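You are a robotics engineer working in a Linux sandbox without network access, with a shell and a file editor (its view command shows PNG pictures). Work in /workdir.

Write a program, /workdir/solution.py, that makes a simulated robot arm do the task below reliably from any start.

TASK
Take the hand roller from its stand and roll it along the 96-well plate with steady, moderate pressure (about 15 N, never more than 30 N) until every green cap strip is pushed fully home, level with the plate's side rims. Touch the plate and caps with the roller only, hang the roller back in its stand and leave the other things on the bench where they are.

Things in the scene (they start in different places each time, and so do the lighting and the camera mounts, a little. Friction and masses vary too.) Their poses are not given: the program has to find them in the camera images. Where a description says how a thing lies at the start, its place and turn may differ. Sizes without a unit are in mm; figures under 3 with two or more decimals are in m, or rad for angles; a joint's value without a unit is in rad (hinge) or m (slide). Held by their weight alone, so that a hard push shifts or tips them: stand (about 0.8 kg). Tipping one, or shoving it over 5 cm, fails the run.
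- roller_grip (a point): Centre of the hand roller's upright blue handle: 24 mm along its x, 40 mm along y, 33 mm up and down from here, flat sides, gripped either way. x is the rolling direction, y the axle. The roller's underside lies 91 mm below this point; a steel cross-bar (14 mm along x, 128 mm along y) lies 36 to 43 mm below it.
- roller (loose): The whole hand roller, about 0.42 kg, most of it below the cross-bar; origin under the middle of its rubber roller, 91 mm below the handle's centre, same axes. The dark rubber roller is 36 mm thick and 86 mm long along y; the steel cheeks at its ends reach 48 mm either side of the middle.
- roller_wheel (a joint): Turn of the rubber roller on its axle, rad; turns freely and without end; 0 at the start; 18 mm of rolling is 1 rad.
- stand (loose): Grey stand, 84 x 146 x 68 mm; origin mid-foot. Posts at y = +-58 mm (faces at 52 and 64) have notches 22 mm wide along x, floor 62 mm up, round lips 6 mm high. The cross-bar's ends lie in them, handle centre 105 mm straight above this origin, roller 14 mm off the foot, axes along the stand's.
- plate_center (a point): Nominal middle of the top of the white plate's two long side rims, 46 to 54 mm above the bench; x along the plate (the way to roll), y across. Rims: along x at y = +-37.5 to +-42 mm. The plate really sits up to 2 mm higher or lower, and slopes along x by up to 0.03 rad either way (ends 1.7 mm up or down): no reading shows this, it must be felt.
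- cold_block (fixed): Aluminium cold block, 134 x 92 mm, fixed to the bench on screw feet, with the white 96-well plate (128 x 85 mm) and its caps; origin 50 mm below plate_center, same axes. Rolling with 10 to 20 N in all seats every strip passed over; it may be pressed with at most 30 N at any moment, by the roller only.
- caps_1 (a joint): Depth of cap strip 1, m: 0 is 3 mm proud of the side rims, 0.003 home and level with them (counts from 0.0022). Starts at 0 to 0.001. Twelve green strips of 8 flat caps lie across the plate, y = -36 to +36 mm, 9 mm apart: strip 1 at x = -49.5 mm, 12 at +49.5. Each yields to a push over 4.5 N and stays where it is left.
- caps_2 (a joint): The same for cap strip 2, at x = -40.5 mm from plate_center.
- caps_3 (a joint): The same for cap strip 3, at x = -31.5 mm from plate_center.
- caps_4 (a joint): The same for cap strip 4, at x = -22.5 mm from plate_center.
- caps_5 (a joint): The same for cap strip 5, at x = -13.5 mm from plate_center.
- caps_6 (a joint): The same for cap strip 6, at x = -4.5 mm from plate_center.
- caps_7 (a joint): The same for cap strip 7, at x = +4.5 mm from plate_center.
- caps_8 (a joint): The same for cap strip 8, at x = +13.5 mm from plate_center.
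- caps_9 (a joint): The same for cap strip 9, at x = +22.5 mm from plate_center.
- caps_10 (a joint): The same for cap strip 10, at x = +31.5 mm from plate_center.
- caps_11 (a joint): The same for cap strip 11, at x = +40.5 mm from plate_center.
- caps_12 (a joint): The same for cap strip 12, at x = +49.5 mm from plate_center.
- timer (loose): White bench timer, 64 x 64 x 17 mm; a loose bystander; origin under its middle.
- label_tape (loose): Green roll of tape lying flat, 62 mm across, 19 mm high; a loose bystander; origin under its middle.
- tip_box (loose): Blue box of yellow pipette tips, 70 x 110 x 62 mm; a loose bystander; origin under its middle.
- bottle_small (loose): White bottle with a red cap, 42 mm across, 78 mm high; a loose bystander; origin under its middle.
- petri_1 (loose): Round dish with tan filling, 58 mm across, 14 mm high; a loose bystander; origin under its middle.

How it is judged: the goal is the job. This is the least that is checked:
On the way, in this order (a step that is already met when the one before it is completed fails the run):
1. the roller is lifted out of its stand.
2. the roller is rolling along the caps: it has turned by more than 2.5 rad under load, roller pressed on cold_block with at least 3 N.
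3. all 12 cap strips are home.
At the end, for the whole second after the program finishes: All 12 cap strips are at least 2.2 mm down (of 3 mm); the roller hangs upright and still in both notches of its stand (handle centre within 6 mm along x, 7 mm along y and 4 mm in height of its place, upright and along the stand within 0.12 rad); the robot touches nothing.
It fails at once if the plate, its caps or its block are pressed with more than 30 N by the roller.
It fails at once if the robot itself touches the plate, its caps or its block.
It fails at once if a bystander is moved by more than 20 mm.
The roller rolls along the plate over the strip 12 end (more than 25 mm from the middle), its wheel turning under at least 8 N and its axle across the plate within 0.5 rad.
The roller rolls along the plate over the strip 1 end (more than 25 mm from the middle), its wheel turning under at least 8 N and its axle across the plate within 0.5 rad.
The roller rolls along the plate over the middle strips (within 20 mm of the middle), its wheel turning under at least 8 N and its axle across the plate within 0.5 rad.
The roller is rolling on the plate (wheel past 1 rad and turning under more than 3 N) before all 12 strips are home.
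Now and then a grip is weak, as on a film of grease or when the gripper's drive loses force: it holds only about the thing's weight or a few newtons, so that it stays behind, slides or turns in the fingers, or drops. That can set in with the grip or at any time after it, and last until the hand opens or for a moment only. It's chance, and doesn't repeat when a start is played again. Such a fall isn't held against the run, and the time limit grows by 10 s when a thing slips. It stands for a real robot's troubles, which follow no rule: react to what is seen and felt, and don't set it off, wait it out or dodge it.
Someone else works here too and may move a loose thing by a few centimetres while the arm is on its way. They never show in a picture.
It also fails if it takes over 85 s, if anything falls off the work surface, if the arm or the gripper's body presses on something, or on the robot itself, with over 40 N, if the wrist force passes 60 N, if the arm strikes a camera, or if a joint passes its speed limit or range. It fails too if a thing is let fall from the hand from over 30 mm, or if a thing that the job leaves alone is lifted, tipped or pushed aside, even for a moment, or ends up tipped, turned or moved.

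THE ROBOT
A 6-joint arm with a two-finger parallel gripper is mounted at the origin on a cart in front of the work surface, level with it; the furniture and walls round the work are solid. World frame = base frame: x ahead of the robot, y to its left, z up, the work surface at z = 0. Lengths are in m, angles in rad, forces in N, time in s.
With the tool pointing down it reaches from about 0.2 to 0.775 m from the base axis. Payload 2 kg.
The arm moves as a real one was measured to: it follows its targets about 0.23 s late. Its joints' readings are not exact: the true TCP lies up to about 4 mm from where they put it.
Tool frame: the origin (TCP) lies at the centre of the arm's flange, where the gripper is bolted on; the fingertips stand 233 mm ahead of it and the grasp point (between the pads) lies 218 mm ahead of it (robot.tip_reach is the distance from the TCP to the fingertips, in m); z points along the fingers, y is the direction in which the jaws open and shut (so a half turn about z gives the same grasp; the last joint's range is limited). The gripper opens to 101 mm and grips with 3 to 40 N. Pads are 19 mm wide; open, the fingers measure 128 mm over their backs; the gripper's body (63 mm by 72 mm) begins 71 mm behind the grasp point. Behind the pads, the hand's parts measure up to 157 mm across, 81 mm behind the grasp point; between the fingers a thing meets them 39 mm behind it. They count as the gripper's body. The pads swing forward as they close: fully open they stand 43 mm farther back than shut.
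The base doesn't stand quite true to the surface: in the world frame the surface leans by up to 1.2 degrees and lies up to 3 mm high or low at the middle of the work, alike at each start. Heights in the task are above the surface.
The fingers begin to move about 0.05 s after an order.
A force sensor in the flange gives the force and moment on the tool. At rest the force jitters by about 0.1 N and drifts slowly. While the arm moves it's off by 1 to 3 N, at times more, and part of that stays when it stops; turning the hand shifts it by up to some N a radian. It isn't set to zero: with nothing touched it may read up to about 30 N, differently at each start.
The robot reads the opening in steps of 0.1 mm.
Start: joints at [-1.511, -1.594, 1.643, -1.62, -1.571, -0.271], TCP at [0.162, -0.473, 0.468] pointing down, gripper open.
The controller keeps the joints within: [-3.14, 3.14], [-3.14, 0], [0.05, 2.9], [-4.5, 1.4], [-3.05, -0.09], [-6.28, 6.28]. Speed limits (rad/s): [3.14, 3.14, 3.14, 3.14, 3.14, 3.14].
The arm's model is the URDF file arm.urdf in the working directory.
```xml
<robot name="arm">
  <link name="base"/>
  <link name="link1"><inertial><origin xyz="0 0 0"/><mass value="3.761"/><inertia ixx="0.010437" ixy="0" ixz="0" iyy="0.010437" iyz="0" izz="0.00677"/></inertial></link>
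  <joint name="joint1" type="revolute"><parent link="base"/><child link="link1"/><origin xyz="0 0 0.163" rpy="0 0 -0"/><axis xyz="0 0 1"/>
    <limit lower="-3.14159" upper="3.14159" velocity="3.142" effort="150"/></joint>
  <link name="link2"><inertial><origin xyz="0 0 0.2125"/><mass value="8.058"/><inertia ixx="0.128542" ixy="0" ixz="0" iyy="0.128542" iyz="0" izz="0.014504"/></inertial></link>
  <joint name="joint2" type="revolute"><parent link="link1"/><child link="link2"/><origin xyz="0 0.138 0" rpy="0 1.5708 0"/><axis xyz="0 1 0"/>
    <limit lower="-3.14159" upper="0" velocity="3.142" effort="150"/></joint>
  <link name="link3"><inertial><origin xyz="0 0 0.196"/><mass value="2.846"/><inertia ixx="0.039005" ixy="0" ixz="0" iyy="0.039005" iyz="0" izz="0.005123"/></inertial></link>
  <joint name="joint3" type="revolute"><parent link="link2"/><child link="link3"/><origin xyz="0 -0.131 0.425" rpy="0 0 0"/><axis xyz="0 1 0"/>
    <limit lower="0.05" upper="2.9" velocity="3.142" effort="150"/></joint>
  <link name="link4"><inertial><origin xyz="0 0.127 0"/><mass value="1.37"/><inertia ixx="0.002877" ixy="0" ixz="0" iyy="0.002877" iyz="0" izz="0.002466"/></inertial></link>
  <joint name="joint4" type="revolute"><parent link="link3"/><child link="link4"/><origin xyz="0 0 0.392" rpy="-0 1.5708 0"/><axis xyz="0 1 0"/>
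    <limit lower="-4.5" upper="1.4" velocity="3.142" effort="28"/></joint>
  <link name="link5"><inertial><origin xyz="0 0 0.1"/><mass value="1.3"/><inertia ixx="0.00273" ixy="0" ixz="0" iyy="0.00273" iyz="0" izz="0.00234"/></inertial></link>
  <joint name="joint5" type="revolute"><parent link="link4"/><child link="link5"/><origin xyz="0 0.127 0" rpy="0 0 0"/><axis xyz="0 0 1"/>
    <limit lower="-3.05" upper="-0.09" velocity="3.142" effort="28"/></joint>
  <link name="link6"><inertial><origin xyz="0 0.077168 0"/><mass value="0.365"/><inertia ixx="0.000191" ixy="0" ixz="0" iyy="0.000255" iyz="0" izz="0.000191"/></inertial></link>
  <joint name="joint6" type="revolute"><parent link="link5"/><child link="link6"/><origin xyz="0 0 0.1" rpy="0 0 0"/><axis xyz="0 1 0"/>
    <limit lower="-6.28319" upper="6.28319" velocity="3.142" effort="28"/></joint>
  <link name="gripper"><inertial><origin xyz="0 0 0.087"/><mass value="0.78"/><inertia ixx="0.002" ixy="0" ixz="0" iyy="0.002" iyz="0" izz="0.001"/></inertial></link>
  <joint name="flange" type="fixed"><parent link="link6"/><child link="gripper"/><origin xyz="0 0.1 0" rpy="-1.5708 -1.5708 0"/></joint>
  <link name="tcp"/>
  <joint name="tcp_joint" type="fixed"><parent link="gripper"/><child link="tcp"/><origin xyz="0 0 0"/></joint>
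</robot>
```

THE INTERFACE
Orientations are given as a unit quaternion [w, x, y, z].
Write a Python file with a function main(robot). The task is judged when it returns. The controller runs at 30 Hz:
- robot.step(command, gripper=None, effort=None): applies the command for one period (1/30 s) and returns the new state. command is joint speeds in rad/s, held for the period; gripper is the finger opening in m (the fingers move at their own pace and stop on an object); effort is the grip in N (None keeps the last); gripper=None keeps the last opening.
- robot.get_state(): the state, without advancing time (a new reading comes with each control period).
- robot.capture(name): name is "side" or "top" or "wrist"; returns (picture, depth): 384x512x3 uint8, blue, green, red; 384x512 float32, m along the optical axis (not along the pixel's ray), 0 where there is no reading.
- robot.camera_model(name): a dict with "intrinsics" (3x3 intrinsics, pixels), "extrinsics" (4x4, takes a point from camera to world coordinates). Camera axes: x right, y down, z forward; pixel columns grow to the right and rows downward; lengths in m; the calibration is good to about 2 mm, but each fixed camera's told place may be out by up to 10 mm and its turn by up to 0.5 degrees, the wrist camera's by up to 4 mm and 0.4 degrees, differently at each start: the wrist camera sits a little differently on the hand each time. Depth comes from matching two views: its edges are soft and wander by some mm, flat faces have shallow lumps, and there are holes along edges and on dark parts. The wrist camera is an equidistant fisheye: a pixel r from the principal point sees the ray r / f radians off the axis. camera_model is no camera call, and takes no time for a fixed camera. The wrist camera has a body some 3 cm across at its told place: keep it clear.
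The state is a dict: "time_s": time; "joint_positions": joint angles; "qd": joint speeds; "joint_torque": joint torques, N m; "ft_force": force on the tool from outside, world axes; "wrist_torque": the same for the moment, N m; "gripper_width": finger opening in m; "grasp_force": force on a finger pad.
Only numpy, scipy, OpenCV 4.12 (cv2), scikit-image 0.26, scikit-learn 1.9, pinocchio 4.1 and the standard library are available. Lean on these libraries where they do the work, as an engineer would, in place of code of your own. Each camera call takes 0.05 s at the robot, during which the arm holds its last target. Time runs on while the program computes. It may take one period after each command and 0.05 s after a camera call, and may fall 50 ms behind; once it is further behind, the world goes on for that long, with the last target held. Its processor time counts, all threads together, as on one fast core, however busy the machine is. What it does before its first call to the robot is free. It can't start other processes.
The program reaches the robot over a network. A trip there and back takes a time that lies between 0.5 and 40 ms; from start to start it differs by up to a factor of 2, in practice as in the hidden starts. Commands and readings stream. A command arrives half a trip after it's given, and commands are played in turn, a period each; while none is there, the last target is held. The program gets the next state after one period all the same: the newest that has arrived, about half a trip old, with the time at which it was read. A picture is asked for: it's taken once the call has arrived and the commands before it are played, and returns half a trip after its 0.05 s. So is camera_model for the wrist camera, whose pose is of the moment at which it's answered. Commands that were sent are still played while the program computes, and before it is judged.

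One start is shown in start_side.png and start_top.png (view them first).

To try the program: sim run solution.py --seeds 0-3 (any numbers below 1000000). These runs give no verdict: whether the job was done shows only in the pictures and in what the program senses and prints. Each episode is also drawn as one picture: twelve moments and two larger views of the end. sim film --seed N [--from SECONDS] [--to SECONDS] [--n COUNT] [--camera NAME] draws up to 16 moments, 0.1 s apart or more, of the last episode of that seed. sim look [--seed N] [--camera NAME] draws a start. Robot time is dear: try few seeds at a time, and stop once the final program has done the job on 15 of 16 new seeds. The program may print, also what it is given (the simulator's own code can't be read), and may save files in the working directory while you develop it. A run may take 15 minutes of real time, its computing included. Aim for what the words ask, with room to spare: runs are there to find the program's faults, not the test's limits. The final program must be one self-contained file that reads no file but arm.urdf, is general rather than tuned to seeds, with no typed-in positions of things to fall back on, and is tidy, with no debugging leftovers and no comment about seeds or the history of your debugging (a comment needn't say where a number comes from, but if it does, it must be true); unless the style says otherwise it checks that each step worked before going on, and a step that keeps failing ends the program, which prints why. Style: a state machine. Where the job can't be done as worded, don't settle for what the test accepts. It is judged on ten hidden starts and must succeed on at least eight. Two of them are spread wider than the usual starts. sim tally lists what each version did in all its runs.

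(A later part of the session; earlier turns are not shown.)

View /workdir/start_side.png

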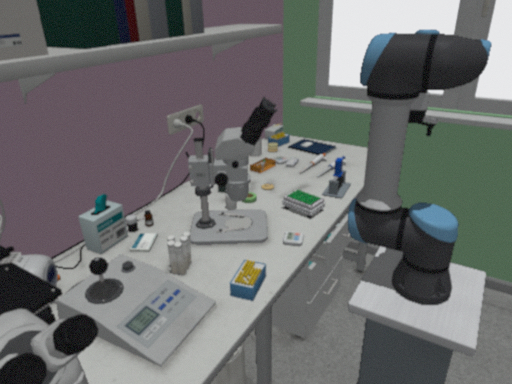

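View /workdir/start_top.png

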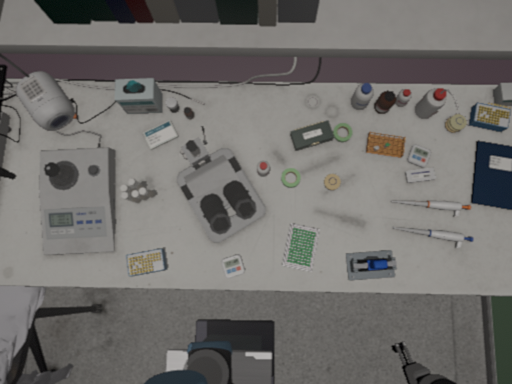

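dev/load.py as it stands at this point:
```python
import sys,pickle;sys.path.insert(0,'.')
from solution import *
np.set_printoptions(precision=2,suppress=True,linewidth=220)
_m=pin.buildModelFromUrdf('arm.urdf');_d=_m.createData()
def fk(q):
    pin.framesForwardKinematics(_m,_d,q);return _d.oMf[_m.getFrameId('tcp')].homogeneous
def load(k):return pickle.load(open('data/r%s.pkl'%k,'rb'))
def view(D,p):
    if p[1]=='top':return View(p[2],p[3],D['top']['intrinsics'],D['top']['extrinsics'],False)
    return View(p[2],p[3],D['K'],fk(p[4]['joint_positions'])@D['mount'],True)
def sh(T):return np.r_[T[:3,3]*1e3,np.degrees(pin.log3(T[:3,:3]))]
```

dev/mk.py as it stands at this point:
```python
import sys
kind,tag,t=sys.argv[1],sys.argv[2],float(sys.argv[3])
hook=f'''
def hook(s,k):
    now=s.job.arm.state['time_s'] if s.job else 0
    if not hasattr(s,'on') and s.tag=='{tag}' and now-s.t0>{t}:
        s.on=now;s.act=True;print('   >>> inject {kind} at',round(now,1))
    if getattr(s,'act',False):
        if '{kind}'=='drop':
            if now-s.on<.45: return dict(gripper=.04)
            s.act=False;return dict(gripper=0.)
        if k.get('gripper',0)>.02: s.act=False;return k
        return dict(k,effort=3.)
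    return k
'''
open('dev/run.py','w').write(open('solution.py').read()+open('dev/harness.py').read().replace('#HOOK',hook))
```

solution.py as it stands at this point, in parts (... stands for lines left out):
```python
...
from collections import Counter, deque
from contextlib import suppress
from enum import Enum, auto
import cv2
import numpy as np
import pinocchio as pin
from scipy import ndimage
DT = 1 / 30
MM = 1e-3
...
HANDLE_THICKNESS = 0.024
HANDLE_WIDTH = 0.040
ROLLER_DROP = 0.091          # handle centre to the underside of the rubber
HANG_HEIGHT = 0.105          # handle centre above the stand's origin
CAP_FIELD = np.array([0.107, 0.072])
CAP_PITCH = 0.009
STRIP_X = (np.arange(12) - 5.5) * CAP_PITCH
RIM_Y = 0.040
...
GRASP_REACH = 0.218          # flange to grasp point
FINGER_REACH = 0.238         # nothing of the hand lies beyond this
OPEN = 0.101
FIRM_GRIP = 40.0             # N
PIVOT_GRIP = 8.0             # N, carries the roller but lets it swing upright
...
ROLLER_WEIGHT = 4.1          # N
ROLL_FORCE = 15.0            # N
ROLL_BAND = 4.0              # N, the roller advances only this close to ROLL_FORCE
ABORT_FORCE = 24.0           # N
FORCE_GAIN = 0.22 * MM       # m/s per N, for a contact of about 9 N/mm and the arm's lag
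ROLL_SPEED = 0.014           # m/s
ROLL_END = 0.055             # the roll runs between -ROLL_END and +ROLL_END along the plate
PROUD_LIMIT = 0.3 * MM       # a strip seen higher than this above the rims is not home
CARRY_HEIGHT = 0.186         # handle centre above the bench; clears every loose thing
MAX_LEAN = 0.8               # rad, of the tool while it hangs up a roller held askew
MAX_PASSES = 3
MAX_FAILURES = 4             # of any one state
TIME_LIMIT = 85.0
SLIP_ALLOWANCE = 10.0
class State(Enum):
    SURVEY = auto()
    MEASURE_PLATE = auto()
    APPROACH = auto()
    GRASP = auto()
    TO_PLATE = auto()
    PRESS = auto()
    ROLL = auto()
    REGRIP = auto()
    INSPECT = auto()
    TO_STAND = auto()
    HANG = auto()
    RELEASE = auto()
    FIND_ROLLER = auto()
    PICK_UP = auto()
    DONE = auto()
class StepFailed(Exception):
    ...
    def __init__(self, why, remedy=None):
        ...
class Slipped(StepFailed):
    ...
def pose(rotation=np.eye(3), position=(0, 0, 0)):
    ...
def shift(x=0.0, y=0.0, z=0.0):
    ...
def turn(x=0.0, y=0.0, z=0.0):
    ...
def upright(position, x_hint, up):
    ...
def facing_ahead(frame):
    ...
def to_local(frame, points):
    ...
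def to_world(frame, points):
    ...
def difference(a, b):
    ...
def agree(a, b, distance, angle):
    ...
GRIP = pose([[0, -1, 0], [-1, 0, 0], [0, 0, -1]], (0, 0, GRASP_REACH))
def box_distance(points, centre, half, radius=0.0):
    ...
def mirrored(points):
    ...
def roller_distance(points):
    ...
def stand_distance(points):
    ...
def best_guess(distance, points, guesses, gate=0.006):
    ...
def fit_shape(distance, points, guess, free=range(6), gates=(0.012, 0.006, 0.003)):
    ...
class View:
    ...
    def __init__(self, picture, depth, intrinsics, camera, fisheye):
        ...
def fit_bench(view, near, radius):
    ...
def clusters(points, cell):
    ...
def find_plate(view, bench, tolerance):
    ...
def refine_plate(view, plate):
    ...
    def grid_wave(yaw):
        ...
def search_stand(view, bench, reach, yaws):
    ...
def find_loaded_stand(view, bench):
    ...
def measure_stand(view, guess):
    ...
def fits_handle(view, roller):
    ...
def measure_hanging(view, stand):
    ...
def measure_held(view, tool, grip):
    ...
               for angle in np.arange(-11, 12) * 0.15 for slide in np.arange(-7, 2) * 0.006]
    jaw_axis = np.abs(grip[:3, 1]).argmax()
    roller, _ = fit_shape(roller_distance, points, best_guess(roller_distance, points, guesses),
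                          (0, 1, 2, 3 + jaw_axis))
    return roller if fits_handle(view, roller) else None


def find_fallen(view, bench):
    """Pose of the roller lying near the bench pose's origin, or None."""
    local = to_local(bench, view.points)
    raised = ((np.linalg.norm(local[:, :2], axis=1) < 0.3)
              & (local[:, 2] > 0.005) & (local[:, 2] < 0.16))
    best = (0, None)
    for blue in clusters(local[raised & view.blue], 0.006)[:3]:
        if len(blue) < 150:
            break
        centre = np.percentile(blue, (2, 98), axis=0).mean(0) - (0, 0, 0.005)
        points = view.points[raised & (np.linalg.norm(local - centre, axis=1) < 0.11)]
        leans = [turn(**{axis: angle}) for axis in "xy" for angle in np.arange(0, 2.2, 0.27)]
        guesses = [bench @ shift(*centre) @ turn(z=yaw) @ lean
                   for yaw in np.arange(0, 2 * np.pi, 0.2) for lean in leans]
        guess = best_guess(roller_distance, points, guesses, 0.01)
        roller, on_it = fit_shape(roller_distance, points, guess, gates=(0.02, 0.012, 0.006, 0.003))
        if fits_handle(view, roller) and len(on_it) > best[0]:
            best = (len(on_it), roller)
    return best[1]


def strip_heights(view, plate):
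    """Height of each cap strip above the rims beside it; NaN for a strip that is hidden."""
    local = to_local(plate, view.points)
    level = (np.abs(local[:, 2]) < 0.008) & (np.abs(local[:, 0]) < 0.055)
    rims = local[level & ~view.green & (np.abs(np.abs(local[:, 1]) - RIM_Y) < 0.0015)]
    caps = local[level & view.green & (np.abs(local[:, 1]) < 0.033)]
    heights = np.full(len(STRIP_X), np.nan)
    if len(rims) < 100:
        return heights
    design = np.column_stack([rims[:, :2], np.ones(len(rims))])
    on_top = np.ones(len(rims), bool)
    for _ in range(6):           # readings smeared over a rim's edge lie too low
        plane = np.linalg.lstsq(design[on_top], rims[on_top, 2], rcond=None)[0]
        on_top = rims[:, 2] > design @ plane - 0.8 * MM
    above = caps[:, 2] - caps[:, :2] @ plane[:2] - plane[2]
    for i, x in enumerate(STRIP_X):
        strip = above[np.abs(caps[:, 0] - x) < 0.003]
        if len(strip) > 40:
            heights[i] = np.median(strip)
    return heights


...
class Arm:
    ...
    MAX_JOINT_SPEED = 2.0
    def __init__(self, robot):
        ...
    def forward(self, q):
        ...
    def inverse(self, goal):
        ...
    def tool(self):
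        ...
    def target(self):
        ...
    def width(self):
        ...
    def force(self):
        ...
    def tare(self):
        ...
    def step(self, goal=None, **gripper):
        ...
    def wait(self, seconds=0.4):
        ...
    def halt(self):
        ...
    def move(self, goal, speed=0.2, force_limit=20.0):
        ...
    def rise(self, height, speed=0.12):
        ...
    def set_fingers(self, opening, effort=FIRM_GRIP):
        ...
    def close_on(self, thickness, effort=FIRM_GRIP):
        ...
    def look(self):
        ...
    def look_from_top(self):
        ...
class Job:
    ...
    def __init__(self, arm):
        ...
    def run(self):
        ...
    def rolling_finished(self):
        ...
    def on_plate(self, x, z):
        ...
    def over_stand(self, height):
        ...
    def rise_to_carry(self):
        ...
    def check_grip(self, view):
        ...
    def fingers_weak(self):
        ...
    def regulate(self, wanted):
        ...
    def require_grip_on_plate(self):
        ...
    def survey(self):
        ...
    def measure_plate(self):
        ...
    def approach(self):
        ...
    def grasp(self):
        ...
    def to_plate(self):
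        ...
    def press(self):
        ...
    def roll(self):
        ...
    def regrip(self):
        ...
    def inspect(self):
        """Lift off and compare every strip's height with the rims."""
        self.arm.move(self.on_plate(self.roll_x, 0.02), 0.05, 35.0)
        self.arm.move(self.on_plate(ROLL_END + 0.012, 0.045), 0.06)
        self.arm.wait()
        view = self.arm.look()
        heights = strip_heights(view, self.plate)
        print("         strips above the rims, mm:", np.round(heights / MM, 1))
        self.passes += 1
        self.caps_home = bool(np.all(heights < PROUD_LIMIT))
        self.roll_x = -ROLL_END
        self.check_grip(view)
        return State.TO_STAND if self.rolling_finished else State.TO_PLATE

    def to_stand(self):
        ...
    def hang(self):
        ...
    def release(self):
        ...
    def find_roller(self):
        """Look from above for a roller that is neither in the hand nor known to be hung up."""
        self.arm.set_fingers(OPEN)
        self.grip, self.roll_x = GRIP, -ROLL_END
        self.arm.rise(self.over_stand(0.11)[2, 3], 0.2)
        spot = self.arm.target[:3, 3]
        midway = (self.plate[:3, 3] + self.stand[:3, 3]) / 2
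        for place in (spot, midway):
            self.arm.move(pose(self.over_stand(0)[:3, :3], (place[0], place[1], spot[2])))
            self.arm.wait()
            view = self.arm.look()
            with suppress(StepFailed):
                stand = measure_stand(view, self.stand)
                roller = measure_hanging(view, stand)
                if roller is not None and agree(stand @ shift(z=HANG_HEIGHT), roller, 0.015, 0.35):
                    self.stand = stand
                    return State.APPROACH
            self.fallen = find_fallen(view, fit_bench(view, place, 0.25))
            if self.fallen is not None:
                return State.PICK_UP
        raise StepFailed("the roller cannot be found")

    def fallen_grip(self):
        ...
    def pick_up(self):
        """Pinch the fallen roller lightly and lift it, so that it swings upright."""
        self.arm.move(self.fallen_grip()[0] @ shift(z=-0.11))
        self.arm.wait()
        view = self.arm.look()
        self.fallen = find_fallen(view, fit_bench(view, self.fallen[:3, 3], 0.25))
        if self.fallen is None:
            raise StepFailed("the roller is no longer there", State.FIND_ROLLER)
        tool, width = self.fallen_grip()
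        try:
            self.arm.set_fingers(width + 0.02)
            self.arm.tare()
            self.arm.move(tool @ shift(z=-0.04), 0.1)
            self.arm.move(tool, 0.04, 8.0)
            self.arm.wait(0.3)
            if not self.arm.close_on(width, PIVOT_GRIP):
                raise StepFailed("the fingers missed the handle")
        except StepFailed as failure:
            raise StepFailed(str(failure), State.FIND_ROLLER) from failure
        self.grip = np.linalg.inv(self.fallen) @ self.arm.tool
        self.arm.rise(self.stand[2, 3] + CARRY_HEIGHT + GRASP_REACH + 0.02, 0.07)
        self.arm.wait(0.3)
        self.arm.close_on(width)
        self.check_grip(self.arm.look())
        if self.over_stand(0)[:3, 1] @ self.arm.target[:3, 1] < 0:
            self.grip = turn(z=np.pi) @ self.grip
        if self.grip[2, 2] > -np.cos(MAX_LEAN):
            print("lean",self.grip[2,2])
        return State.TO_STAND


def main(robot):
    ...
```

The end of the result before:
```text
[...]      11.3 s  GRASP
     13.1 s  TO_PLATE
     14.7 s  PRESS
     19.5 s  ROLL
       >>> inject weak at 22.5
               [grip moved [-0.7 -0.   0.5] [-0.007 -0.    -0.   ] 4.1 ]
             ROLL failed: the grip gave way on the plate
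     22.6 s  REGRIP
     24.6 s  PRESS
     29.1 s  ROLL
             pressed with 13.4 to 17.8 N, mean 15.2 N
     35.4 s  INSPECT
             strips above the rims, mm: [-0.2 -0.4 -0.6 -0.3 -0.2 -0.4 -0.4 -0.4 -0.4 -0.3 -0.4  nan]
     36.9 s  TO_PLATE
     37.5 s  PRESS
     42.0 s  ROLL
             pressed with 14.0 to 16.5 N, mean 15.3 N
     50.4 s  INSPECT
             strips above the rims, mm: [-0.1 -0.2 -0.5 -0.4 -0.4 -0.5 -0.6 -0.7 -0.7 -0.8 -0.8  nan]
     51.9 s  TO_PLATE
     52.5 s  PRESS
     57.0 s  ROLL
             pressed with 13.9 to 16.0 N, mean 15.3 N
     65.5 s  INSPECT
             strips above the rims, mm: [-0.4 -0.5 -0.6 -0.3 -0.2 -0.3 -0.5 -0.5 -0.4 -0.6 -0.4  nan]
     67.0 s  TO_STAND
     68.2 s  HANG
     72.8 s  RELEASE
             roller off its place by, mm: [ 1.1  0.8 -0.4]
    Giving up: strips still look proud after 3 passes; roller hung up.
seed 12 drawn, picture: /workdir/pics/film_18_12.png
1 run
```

```bash
cd /workdir; cat > dev/pics.py <<'E'
from load import *
D=load(sys.argv[1]);P=[p for p in D['pics'] if p[0] in sys.argv[2].split(',')][:12]
I=[cv2.putText(p[2].copy(),'%s %.1f'%(p[0],p[4]['time_s']),(5,18),0,.6,(0,0,255),2) for p in P];I+=[I[0]*0]*(-len(I)%4)
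cv2.imwrite(sys.argv[3] if len(sys.argv)>3 else 'm.png',np.vstack([np.hstack(I[i:i+4]) for i in range(0,len(I),4)]))
E
python dev/pics.py 1712 find_roller; python dev/pics.py 7520 grasp,regrip,inspect m2.png
```

View /workdir/m.png

View /workdir/m2.png

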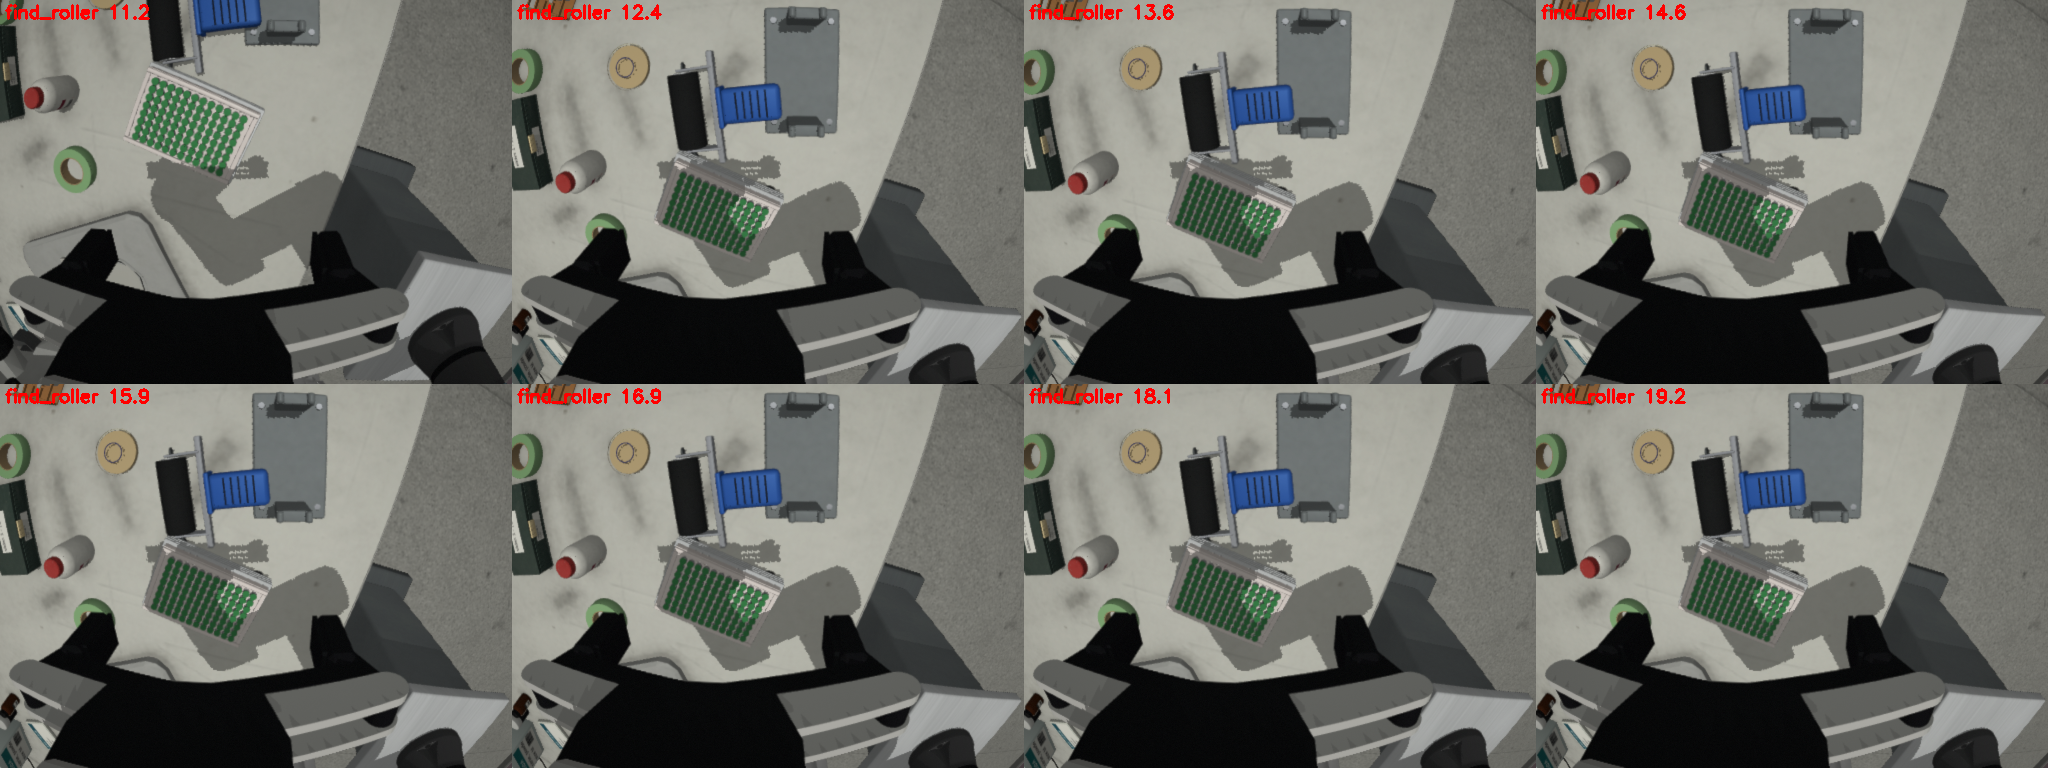

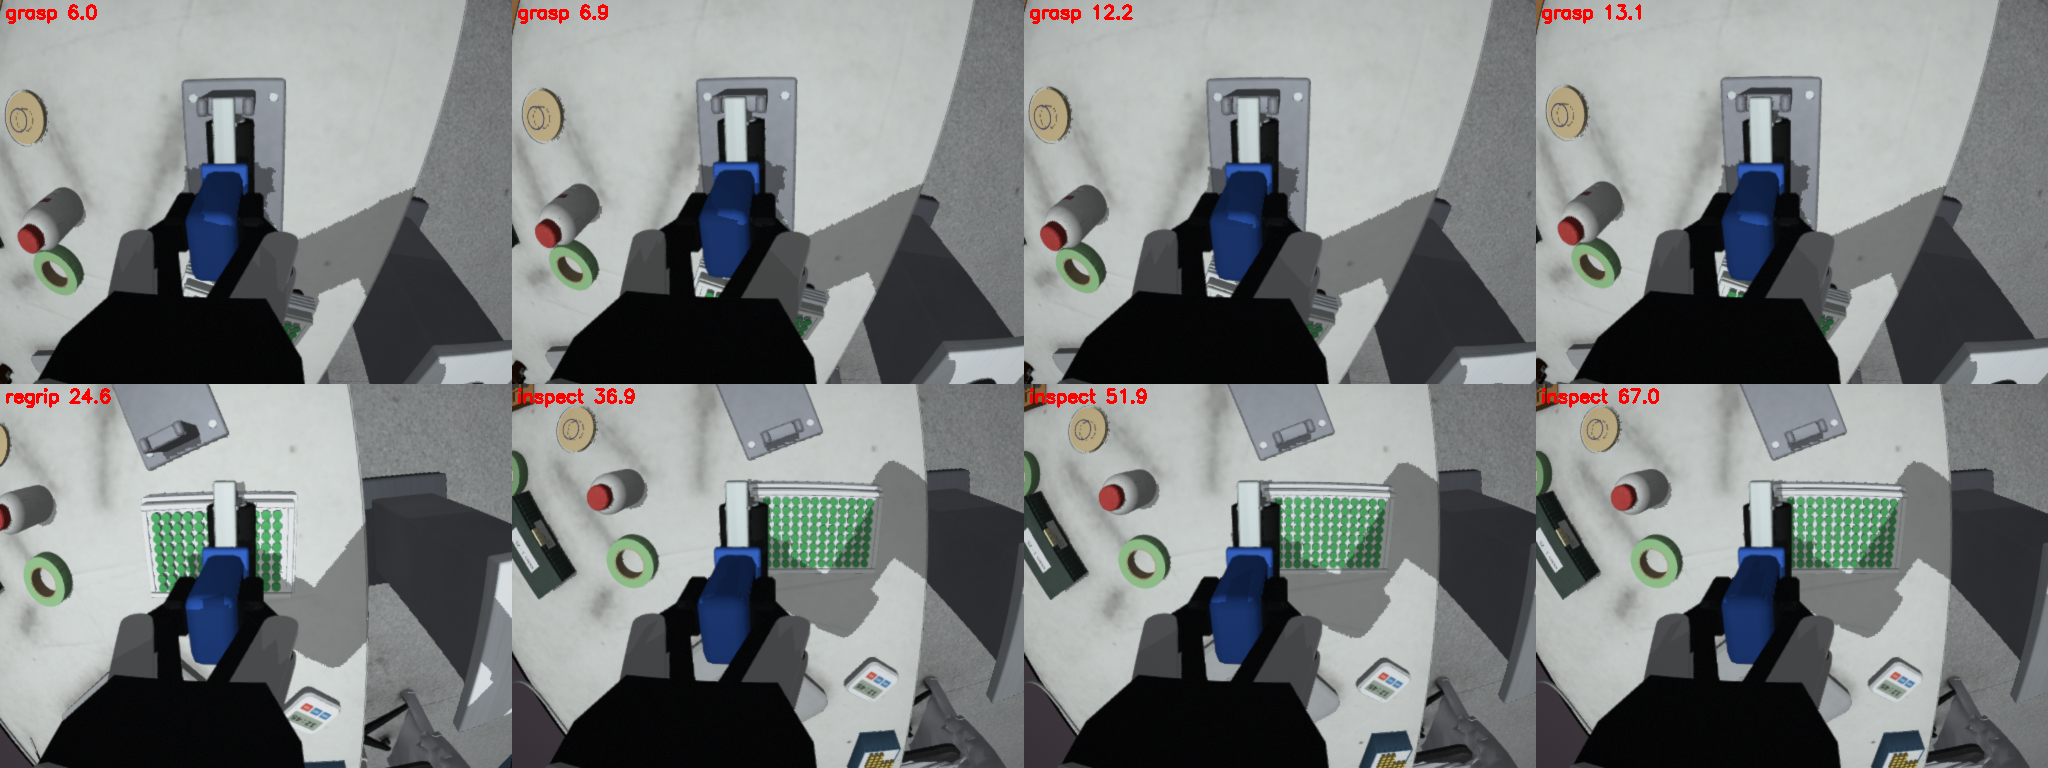

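```bash
cd /workdir; cat > dev/a8.py <<'E'
from load import *
import time
D=load('1712');p=[p for p in D['pics'] if p[0]=='find_roller'][1];view_=v=view(D,p);bench=fit_bench(v,fk(p[4]['joint_positions'])[:3,3],.25)
local=to_local(bench,v.points);raised=((np.linalg.norm(local[:, :2], axis=1) < 0.3)& (local[:, 2] > 0.005) & (local[:, 2] < 0.16))
for blue in clusters(local[raised&v.blue],.006)[:3]:
    centre = np.percentile(blue, (2, 98), axis=0).mean(0) - (0, 0, 0.005);print(len(blue),centre*1e3,np.percentile(blue, (2, 98), axis=0)*1e3)
    points = v.points[raised & (np.linalg.norm(local - centre, axis=1) < 0.11)]
    leans = [turn(**{axis: angle}) for axis in "xy" for angle in np.arange(0, 2.2, 0.27)]
    guesses = [bench @ shift(*centre) @ turn(z=yaw) @ lean for yaw in np.arange(0, 2 * np.pi, 0.2) for lean in leans]
    g=best_guess(roller_distance,points,guesses,.01);print(g)
    r,on=fit_shape(roller_distance, points, g, gates=(0.02, 0.012, 0.006, 0.003));print(r,len(on),len(points),np.percentile(roller_distance(to_local(r,to_world(bench,blue)))*1e3,[5,25,50,75,95]))
E
python dev/a8.py
```

```text
2167 [ 22.49 -39.62  25.65] [[-10.12 -63.42  27.42]
 [ 55.1  -15.83  33.88]]
[[ 0.4  -0.56  0.72  0.53]
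 [ 0.26  0.83  0.5  -0.4 ]
 [-0.88 -0.01  0.48  0.03]
 [ 0.    0.    0.    1.  ]]
[[ 0.33 -0.57  0.75  0.52]
 [ 0.23  0.82  0.53 -0.41]
 [-0.92  0.    0.4   0.02]
 [ 0.    0.    0.    1.  ]] 2814 14152 [-8.26 -3.96  0.78  5.31  9.56]
```

```bash
cd /workdir; python - <<'E'
s=open('solution.py').read()
a=s.index("def find_fallen(");b=s.index("def strip_heights")
s=s[:a]+'''def find_fallen(view, bench, plate, stand):
    """Pose of the roller lying or leaning near the bench pose's origin, or None."""
    local = to_local(bench, view.points)
    raised = ((np.linalg.norm(local[:, :2], axis=1) < 0.3)
              & (local[:, 2] > 0.005) & (local[:, 2] < 0.2))
    points, is_blue = view.points[raised], view.blue[raised]
    unknown = ((stand_distance(to_local(stand, points)) > 0.003)
               & (box_distance(to_local(plate, points), (0, 0, -30), (68, 47, 30)) > 0.003))
    leans = [turn(**{axis: angle}) for axis in "xy" for angle in np.arange(0, 9) * np.pi / 12]
    attitudes = [turn(z=yaw) @ lean for yaw in np.arange(0, 2 * np.pi, 0.26) for lean in leans]
    best = (0, None)
    for blue in clusters(points[is_blue], 0.006)[:3]:
        if len(blue) < 150:
            break
        low, high = np.percentile(blue, (2, 98), axis=0)
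        middle = (low + high) / 2
        rest = points[unknown & ~is_blue & (np.linalg.norm(points - middle, axis=1) < 0.11)]
        sample = np.vstack([blue[::1 + len(blue) // 600], rest[::1 + len(rest) // 900]])
        for below_top in (0.012, 0.022, 0.033):
            centre = shift(middle[0], middle[1], high[2] - below_top)
            guess = best_guess(roller_distance, sample, [centre @ a for a in attitudes], 0.008)
            roller, on_it = fit_shape(roller_distance, sample, guess)
            if len(on_it) > best[0] and fits_handle(view, roller):
                best = (len(on_it), roller)
        if best[1] is not None:
            break
    return best[1]


'''+s[b:]
s=s.replace("find_fallen(view, fit_bench(view, place, 0.25))","find_fallen(view, fit_bench(view, place, 0.25), self.plate, self.stand)")
s=s.replace("        self.fallen = find_fallen(view, fit_bench(view, self.fallen[:3, 3], 0.25))","        bench = fit_bench(view, self.fallen[:3, 3], 0.25)\n        self.fallen = find_fallen(view, bench, self.plate, self.stand)")
s=s.replace("ROLL_END + 0.012, 0.045","ROLL_END + 0.025, 0.045")
open('solution.py','w').write(s)
E
cat > dev/a8.py <<'E'
from load import *
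import time
D=load(sys.argv[1])
for p in [p for p in D['pics'] if p[0] in('find_roller','pick_up')][:4]:
    v=view(D,p);t=time.time();r=find_fallen(v,fit_bench(v,fk(p[4]['joint_positions'])[:3,3],.25),D['plate'],D['stand']);print(time.time()-t,None if r is None else (r[:3,3]*1e3,r[:3,2],r[:3,1]))
E
python dev/a8.py 1712;python dev/mk.py drop to_plate 1.0; sim run dev/run.py --seeds 10
```

```text
0.27720189094543457 (array([ 526.18, -401.31,   22.33]), array([-0.92, -0.39,  0.01]), array([ 0.39, -0.92,  0.01]))
0.26763391494750977 (array([ 523.15, -400.58,   21.91]), array([-0.93, -0.37,  0.01]), array([ 0.37, -0.93,  0.01]))
0.2817957401275635 (array([ 522.96, -399.85,   22.  ]), array([-0.93, -0.37,  0.01]), array([ 0.37, -0.93,  0.01]))
0.25264406204223633 (array([ 522.91, -399.71,   21.98]), array([-0.93, -0.37,  0.01]), array([ 0.37, -0.93,  0.01]))
seed 10: ran (67.1 s, 2.27 s of it while the program computed)
  peaks (forces smoothed over 0.04 s; joint_speed as a share of its limit): {'wrist_N': 14.05, 'joint_speed': 0.4}
  printed:
    key 1712
      0.0 s  SURVEY
      0.0 s  MEASURE_PLATE
      2.4 s  APPROACH
      5.3 s  GRASP
               [grip moved [ 2.6  0.6 -0.3] [-0.007  0.    -0.   ] 35.9 ]
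      7.1 s  TO_PLATE
       >>> inject drop at 8.1
      8.6 s  PRESS
             PRESS failed: the roller left the fingers
      8.9 s  FIND_ROLLER
     12.4 s  PICK_UP
               [grip moved [19.3  3.1 14.2] [ 0.    -1.165 -0.   ] 48.8 ]
     20.4 s  TO_STAND
     22.7 s  HANG
     27.2 s  RELEASE
     28.5 s  APPROACH
     32.5 s  GRASP
               [grip moved [ 2.4  0.2 -0.5] [-0.006  0.     0.   ] 35.9 ]
               [grip moved [ 0.7 -0.  -3.6] [ 0.  0. -0.] 37.4 ]
             GRASP failed: the roller slid in the fingers
     35.2 s  APPROACH
     38.9 s  GRASP
               [grip moved [ 2.3  0.3 -0.5] [-0.005  0.     0.   ] 35.6 ]
     40.8 s  TO_PLATE
     42.4 s  PRESS
     47.5 s  ROLL
             pressed with 14.0 to 17.7 N, mean 15.6 N
     56.0 s  INSPECT
             strips above the rims, mm: [-0.  -0.1 -0.3 -0.3 -0.3 -0.3 -0.4 -0.5 -0.3 -0.5 -0.4 -0.4]
     57.5 s  TO_STAND
     59.1 s  HANG
     63.7 s  RELEASE
             roller off its place by, mm: [ 1.2  0.2 -0.2]
    Done: all strips are home and the roller hangs in its stand.
seed 10 drawn, picture: /workdir/pics/film_19_10.png
1 run
```

```bash
cd /workdir; python dev/pics.py 1712 pick_up,to_stand,hang; sim film --seed 10 --from 13 --to 28 --n 16 --camera side; cat > dev/tr.py <<'E'
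from load import *
D=load(sys.argv[1]);a,b,n=map(float,sys.argv[2:5])
for t,c,k,s in D['log'][::int(n)]:
    if a<s['time_s']<b:print(t,round(s['time_s'],2),fk(s['joint_positions'])[:3,3]*1e3,s['ft_force'],s['wrist_torque'],round(s['gripper_width']*1e3,1),round(s['grasp_force'],1))
E
python dev/tr.py 1712 15 21 4; python dev/tr.py 1712 33 35 2
```

View /workdir/m.png

```text
picture: /workdir/pics/part_1_10.png
pick_up 15.06 [ 497.2  -452.68  360.57] [ 6.08 28.9  16.23] [-0.    0.27 -0.46] 59.9 0.0
pick_up 15.19 [ 497.14 -452.94  355.  ] [ 5.9  28.8  16.51] [ 0.01  0.28 -0.48] 59.9 0.0
pick_up 15.32 [ 497.03 -453.54  342.32] [ 5.62 28.17 15.75] [ 0.03  0.28 -0.46] 59.9 0.0
pick_up 15.46 [ 496.82 -454.32  325.19] [ 5.58 28.43 16.58] [ 0.02  0.28 -0.47] 59.9 0.0
pick_up 15.59 [ 496.56 -454.99  308.41] [ 6.02 28.24 15.98] [ 0.01  0.3  -0.46] 59.9 0.0
pick_up 15.72 [ 496.32 -455.35  297.3 ] [ 5.65 28.03 16.14] [ 0.03  0.3  -0.46] 59.9 0.0
pick_up 15.86 [ 496.25 -455.49  291.76] [ 6.38 27.97 15.73] [ 0.03  0.29 -0.47] 59.9 0.0
pick_up 15.99 [ 496.27 -455.55  286.85] [ 5.86 27.95 16.8 ] [ 0.05  0.29 -0.46] 59.9 0.0
pick_up 16.12 [ 496.36 -455.64  280.74] [ 6.11 28.02 16.06] [ 0.02  0.3  -0.47] 59.9 0.0
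pick_up 16.26 [ 496.48 -455.71  273.52] [ 6.36 28.06 16.1 ] [ 0.03  0.29 -0.47] 59.9 0.0
pick_up 16.39 [ 496.6  -455.81  266.05] [ 6.29 28.46 16.14] [ 0.02  0.3  -0.49] 59.9 0.0
pick_up 16.52 [ 496.69 -455.89  259.29] [ 6.04 28.1  15.96] [ 0.01  0.3  -0.48] 59.9 0.0
pick_up 16.66 [ 496.76 -455.92  254.37] [ 6.06 27.95 15.97] [ 0.04  0.29 -0.45] 59.9 0.0
pick_up 16.79 [ 496.79 -455.93  252.  ] [ 6.21 28.37 16.31] [ 0.03  0.29 -0.47] 59.9 0.0
pick_up 16.93 [ 496.81 -455.94  251.18] [ 6.27 28.16 16.41] [ 0.03  0.3  -0.48] 59.9 0.0
pick_up 17.06 [ 496.81 -455.93  250.91] [ 2.76 28.7  16.12] [ 0.14  1.03 -0.45] 46.6 0.4
pick_up 17.19 [ 496.83 -455.93  250.83] [ 6.29 28.2  16.05] [ 0.04  0.15 -0.49] 40.1 9.7
pick_up 17.32 [ 496.81 -455.91  250.77] [ 5.37 28.44 16.22] [ 0.2   0.52 -0.4 ] 40.1 7.2
pick_up 17.46 [ 496.78 -455.9   250.91] [ 5.84 28.27 14.55] [ 0.14  0.42 -0.44] 39.8 7.9
pick_up 17.59 [ 496.77 -455.89  252.55] [ 5.59 28.3  14.09] [ 0.14  0.44 -0.42] 39.8 8.0
pick_up 17.73 [ 496.77 -455.9   256.42] [ 5.3  28.44 13.88] [ 0.13  0.48 -0.41] 39.8 8.0
pick_up 17.86 [ 496.79 -455.92  262.5 ] [ 5.74 28.9  13.45] [ 0.13  0.47 -0.41] 39.8 8.0
pick_up 17.99 [ 496.8  -455.93  270.51] [ 6.5  28.39 12.91] [ 0.04  0.46 -0.45] 39.8 8.2
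pick_up 18.12 [ 496.84 -455.93  280.29] [ 7.06 29.55 12.13] [ 0.47  0.15 -0.54] 39.8 8.4
pick_up 18.26 [ 496.92 -455.89  291.44] [ 6.82 28.67 12.07] [ 0.12  0.11 -0.52] 39.8 8.4
pick_up 18.39 [ 496.95 -455.95  303.86] [ 7.17 29.43 11.45] [ 0.13 -0.   -0.55] 39.8 8.6
pick_up 18.52 [ 496.96 -455.99  316.99] [ 7.49 28.38 10.75] [ 0.07 -0.   -0.55] 39.8 8.6
pick_up 18.66 [ 496.96 -456.07  330.7 ] [ 6.9  27.74 10.76] [-0.18  0.04 -0.49] 39.8 8.7
pick_up 18.79 [ 496.91 -456.09  344.47] [ 5.44 27.99 10.51] [-0.13  0.41 -0.47] 39.8 8.6
pick_up 18.93 [ 496.92 -456.1   358.14] [ 5.47 28.14 11.29] [-0.09  0.33 -0.45] 39.8 8.6
pick_up 19.06 [ 496.92 -456.09  371.36] [ 5.97 28.93 11.48] [-0.03  0.31 -0.47] 39.8 8.6
pick_up 19.19 [ 496.92 -456.08  383.79] [ 5.6  28.22 10.85] [-0.04  0.31 -0.46] 39.8 8.6
pick_up 19.32 [ 496.9  -456.08  395.1 ] [ 6.06 28.46 11.18] [-0.04  0.31 -0.46] 39.8 8.6
pick_up 19.46 [ 496.89 -456.05  404.97] [ 6.69 28.02 12.03] [-0.04  0.32 -0.47] 39.8 8.6
pick_up 19.59 [ 496.87 -456.03  413.12] [ 5.94 28.81 11.39] [-0.05  0.32 -0.47] 39.8 8.6
pick_up 19.73 [ 496.86 -456.    419.19] [ 6.48 28.43 10.95] [-0.04  0.3  -0.47] 39.8 8.6
pick_up 19.86 [ 496.85 -455.98  422.9 ] [ 6.26 27.97 11.82] [-0.03  0.31 -0.45] 39.8 8.6
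pick_up 19.99 [ 496.84 -455.97  424.42] [ 5.99 27.8  11.2 ] [-0.04  0.32 -0.46] 39.8 8.6
pick_up 20.12 [ 496.82 -455.99  424.94] [ 6.29 28.44 11.21] [-0.02  0.29 -0.47] 38.7 48.8
pick_up 20.26 [ 496.83 -455.97  425.11] [ 6.36 28.23 11.44] [-0.03  0.33 -0.45] 38.7 48.8
to_stand 20.45 [ 496.82 -455.98  425.17] [ 6.27 28.12 11.48] [-0.03  0.32 -0.47] 38.7 48.8
to_stand 20.58 [ 497.03 -455.83  425.15] [ 5.95 27.93 11.62] [-0.03  0.29 -0.46] 38.7 48.8
to_stand 20.72 [ 498.98 -454.46  424.81] [ 6.48 27.76 11.01] [-0.    0.24 -0.43] 38.7 48.8
to_stand 20.85 [ 503.65 -451.16  423.96] [ 6.83 27.65 11.22] [ 0.08  0.1  -0.36] 38.7 48.8
to_stand 20.98 [ 510.62 -446.24  422.7 ] [ 7.02 27.51 12.4 ] [ 0.2  -0.14 -0.22] 38.7 48.8
grasp 33.04 [ 466.54 -453.88  324.56] [ 4.52 26.6  16.21] [-0.36  0.67 -0.96] 58.8 0.0
grasp 33.11 [ 466.54 -453.88  324.55] [ 4.53 26.52 16.26] [-0.37  0.68 -0.97] 47.2 0.0
grasp 33.17 [ 466.54 -453.87  324.53] [ 4.59 26.42 15.94] [-0.37  0.67 -0.97] 36.6 0.0
grasp 33.24 [ 466.5  -453.92  324.57] [ 3.46 26.26 17.36] [-0.55  1.07 -0.96] 28.1 0.7
grasp 33.31 [ 466.53 -453.92  324.77] [ 4.49 26.7  16.82] [-0.37  0.79 -0.96] 23.2 35.5
grasp 33.38 [ 466.53 -453.91  324.77] [ 4.45 26.45 17.97] [-0.4   0.69 -0.96] 23.2 35.9
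grasp 33.44 [ 466.54 -453.91  324.76] [ 4.55 26.52 18.  ] [-0.4   0.69 -0.98] 23.2 35.9
grasp 33.61 [ 466.53 -453.91  324.77] [ 4.48 26.38 18.19] [-0.41  0.68 -0.98] 23.2 35.9
grasp 33.67 [ 466.53 -453.92  324.78] [ 4.98 25.77 16.46] [-0.55  0.56 -0.97] 23.2 35.7
grasp 33.74 [ 466.47 -453.91  324.88] [ 4.21 26.06 13.34] [-0.54  0.86 -0.99] 23.1 36.2
grasp 33.81 [ 466.47 -453.9   325.33] [ 4.41 25.94 12.55] [-0.5   0.85 -0.99] 23.1 36.2
grasp 33.88 [ 466.47 -453.9   326.37] [ 4.83 25.88 12.4 ] [-0.44  0.87 -1.  ] 23.2 34.0
grasp 33.94 [ 466.48 -453.9   327.85] [ 4.64 26.33 12.58] [-0.49  0.9  -1.02] 23.2 32.5
grasp 34.01 [ 466.47 -453.9   329.4 ] [ 4.79 26.31 11.31] [-0.46  0.9  -1.01] 23.1 37.2
grasp 34.08 [ 466.47 -453.89  330.87] [ 4.82 26.01 11.55] [-0.46  0.9  -1.  ] 23.1 37.2
grasp 34.14 [ 466.49 -453.89  332.11] [ 5.13 26.56 11.9 ] [-0.37  0.67 -0.98] 23.1 37.4
grasp 34.21 [ 466.52 -453.86  332.94] [ 4.94 26.68 11.96] [-0.36  0.67 -0.98] 23.1 37.4
grasp 34.27 [ 466.52 -453.86  333.44] [ 5.2  26.18 11.62] [-0.36  0.67 -0.96] 23.1 37.4
grasp 34.34 [ 466.52 -453.86  333.73] [ 5.23 26.33 11.62] [-0.36  0.67 -0.97] 23.1 37.4
grasp 34.52 [ 466.52 -453.85  334.02] [ 5.16 26.   11.36] [-0.36  0.67 -0.95] 23.1 37.4
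grasp 34.59 [ 466.46 -453.92  334.01] [ 4.97 26.1  11.53] [-0.35  0.66 -0.97] 23.1 37.4
grasp 34.66 [ 466.34 -454.1   333.77] [ 5.44 26.44 11.49] [-0.34  0.64 -0.98] 23.1 37.4
grasp 34.73 [ 466.06 -454.52  333.17] [ 5.4  26.78 11.56] [-0.35  0.66 -0.98] 23.1 37.4
grasp 34.79 [ 465.61 -455.16  332.27] [ 5.46 26.78 11.92] [-0.37  0.68 -0.99] 23.1 37.4
grasp 34.86 [ 465.07 -455.93  331.2 ] [ 5.32 26.39 11.81] [-0.38  0.69 -0.99] 23.1 37.4
grasp 34.92 [ 464.56 -456.66  330.13] [ 4.96 27.04 12.05] [-0.41  0.7  -0.99] 23.1 37.4
grasp 34.99 [ 464.16 -457.23  329.35] [ 5.14 26.76 12.03] [-0.4   0.7  -0.98] 23.1 37.4
```

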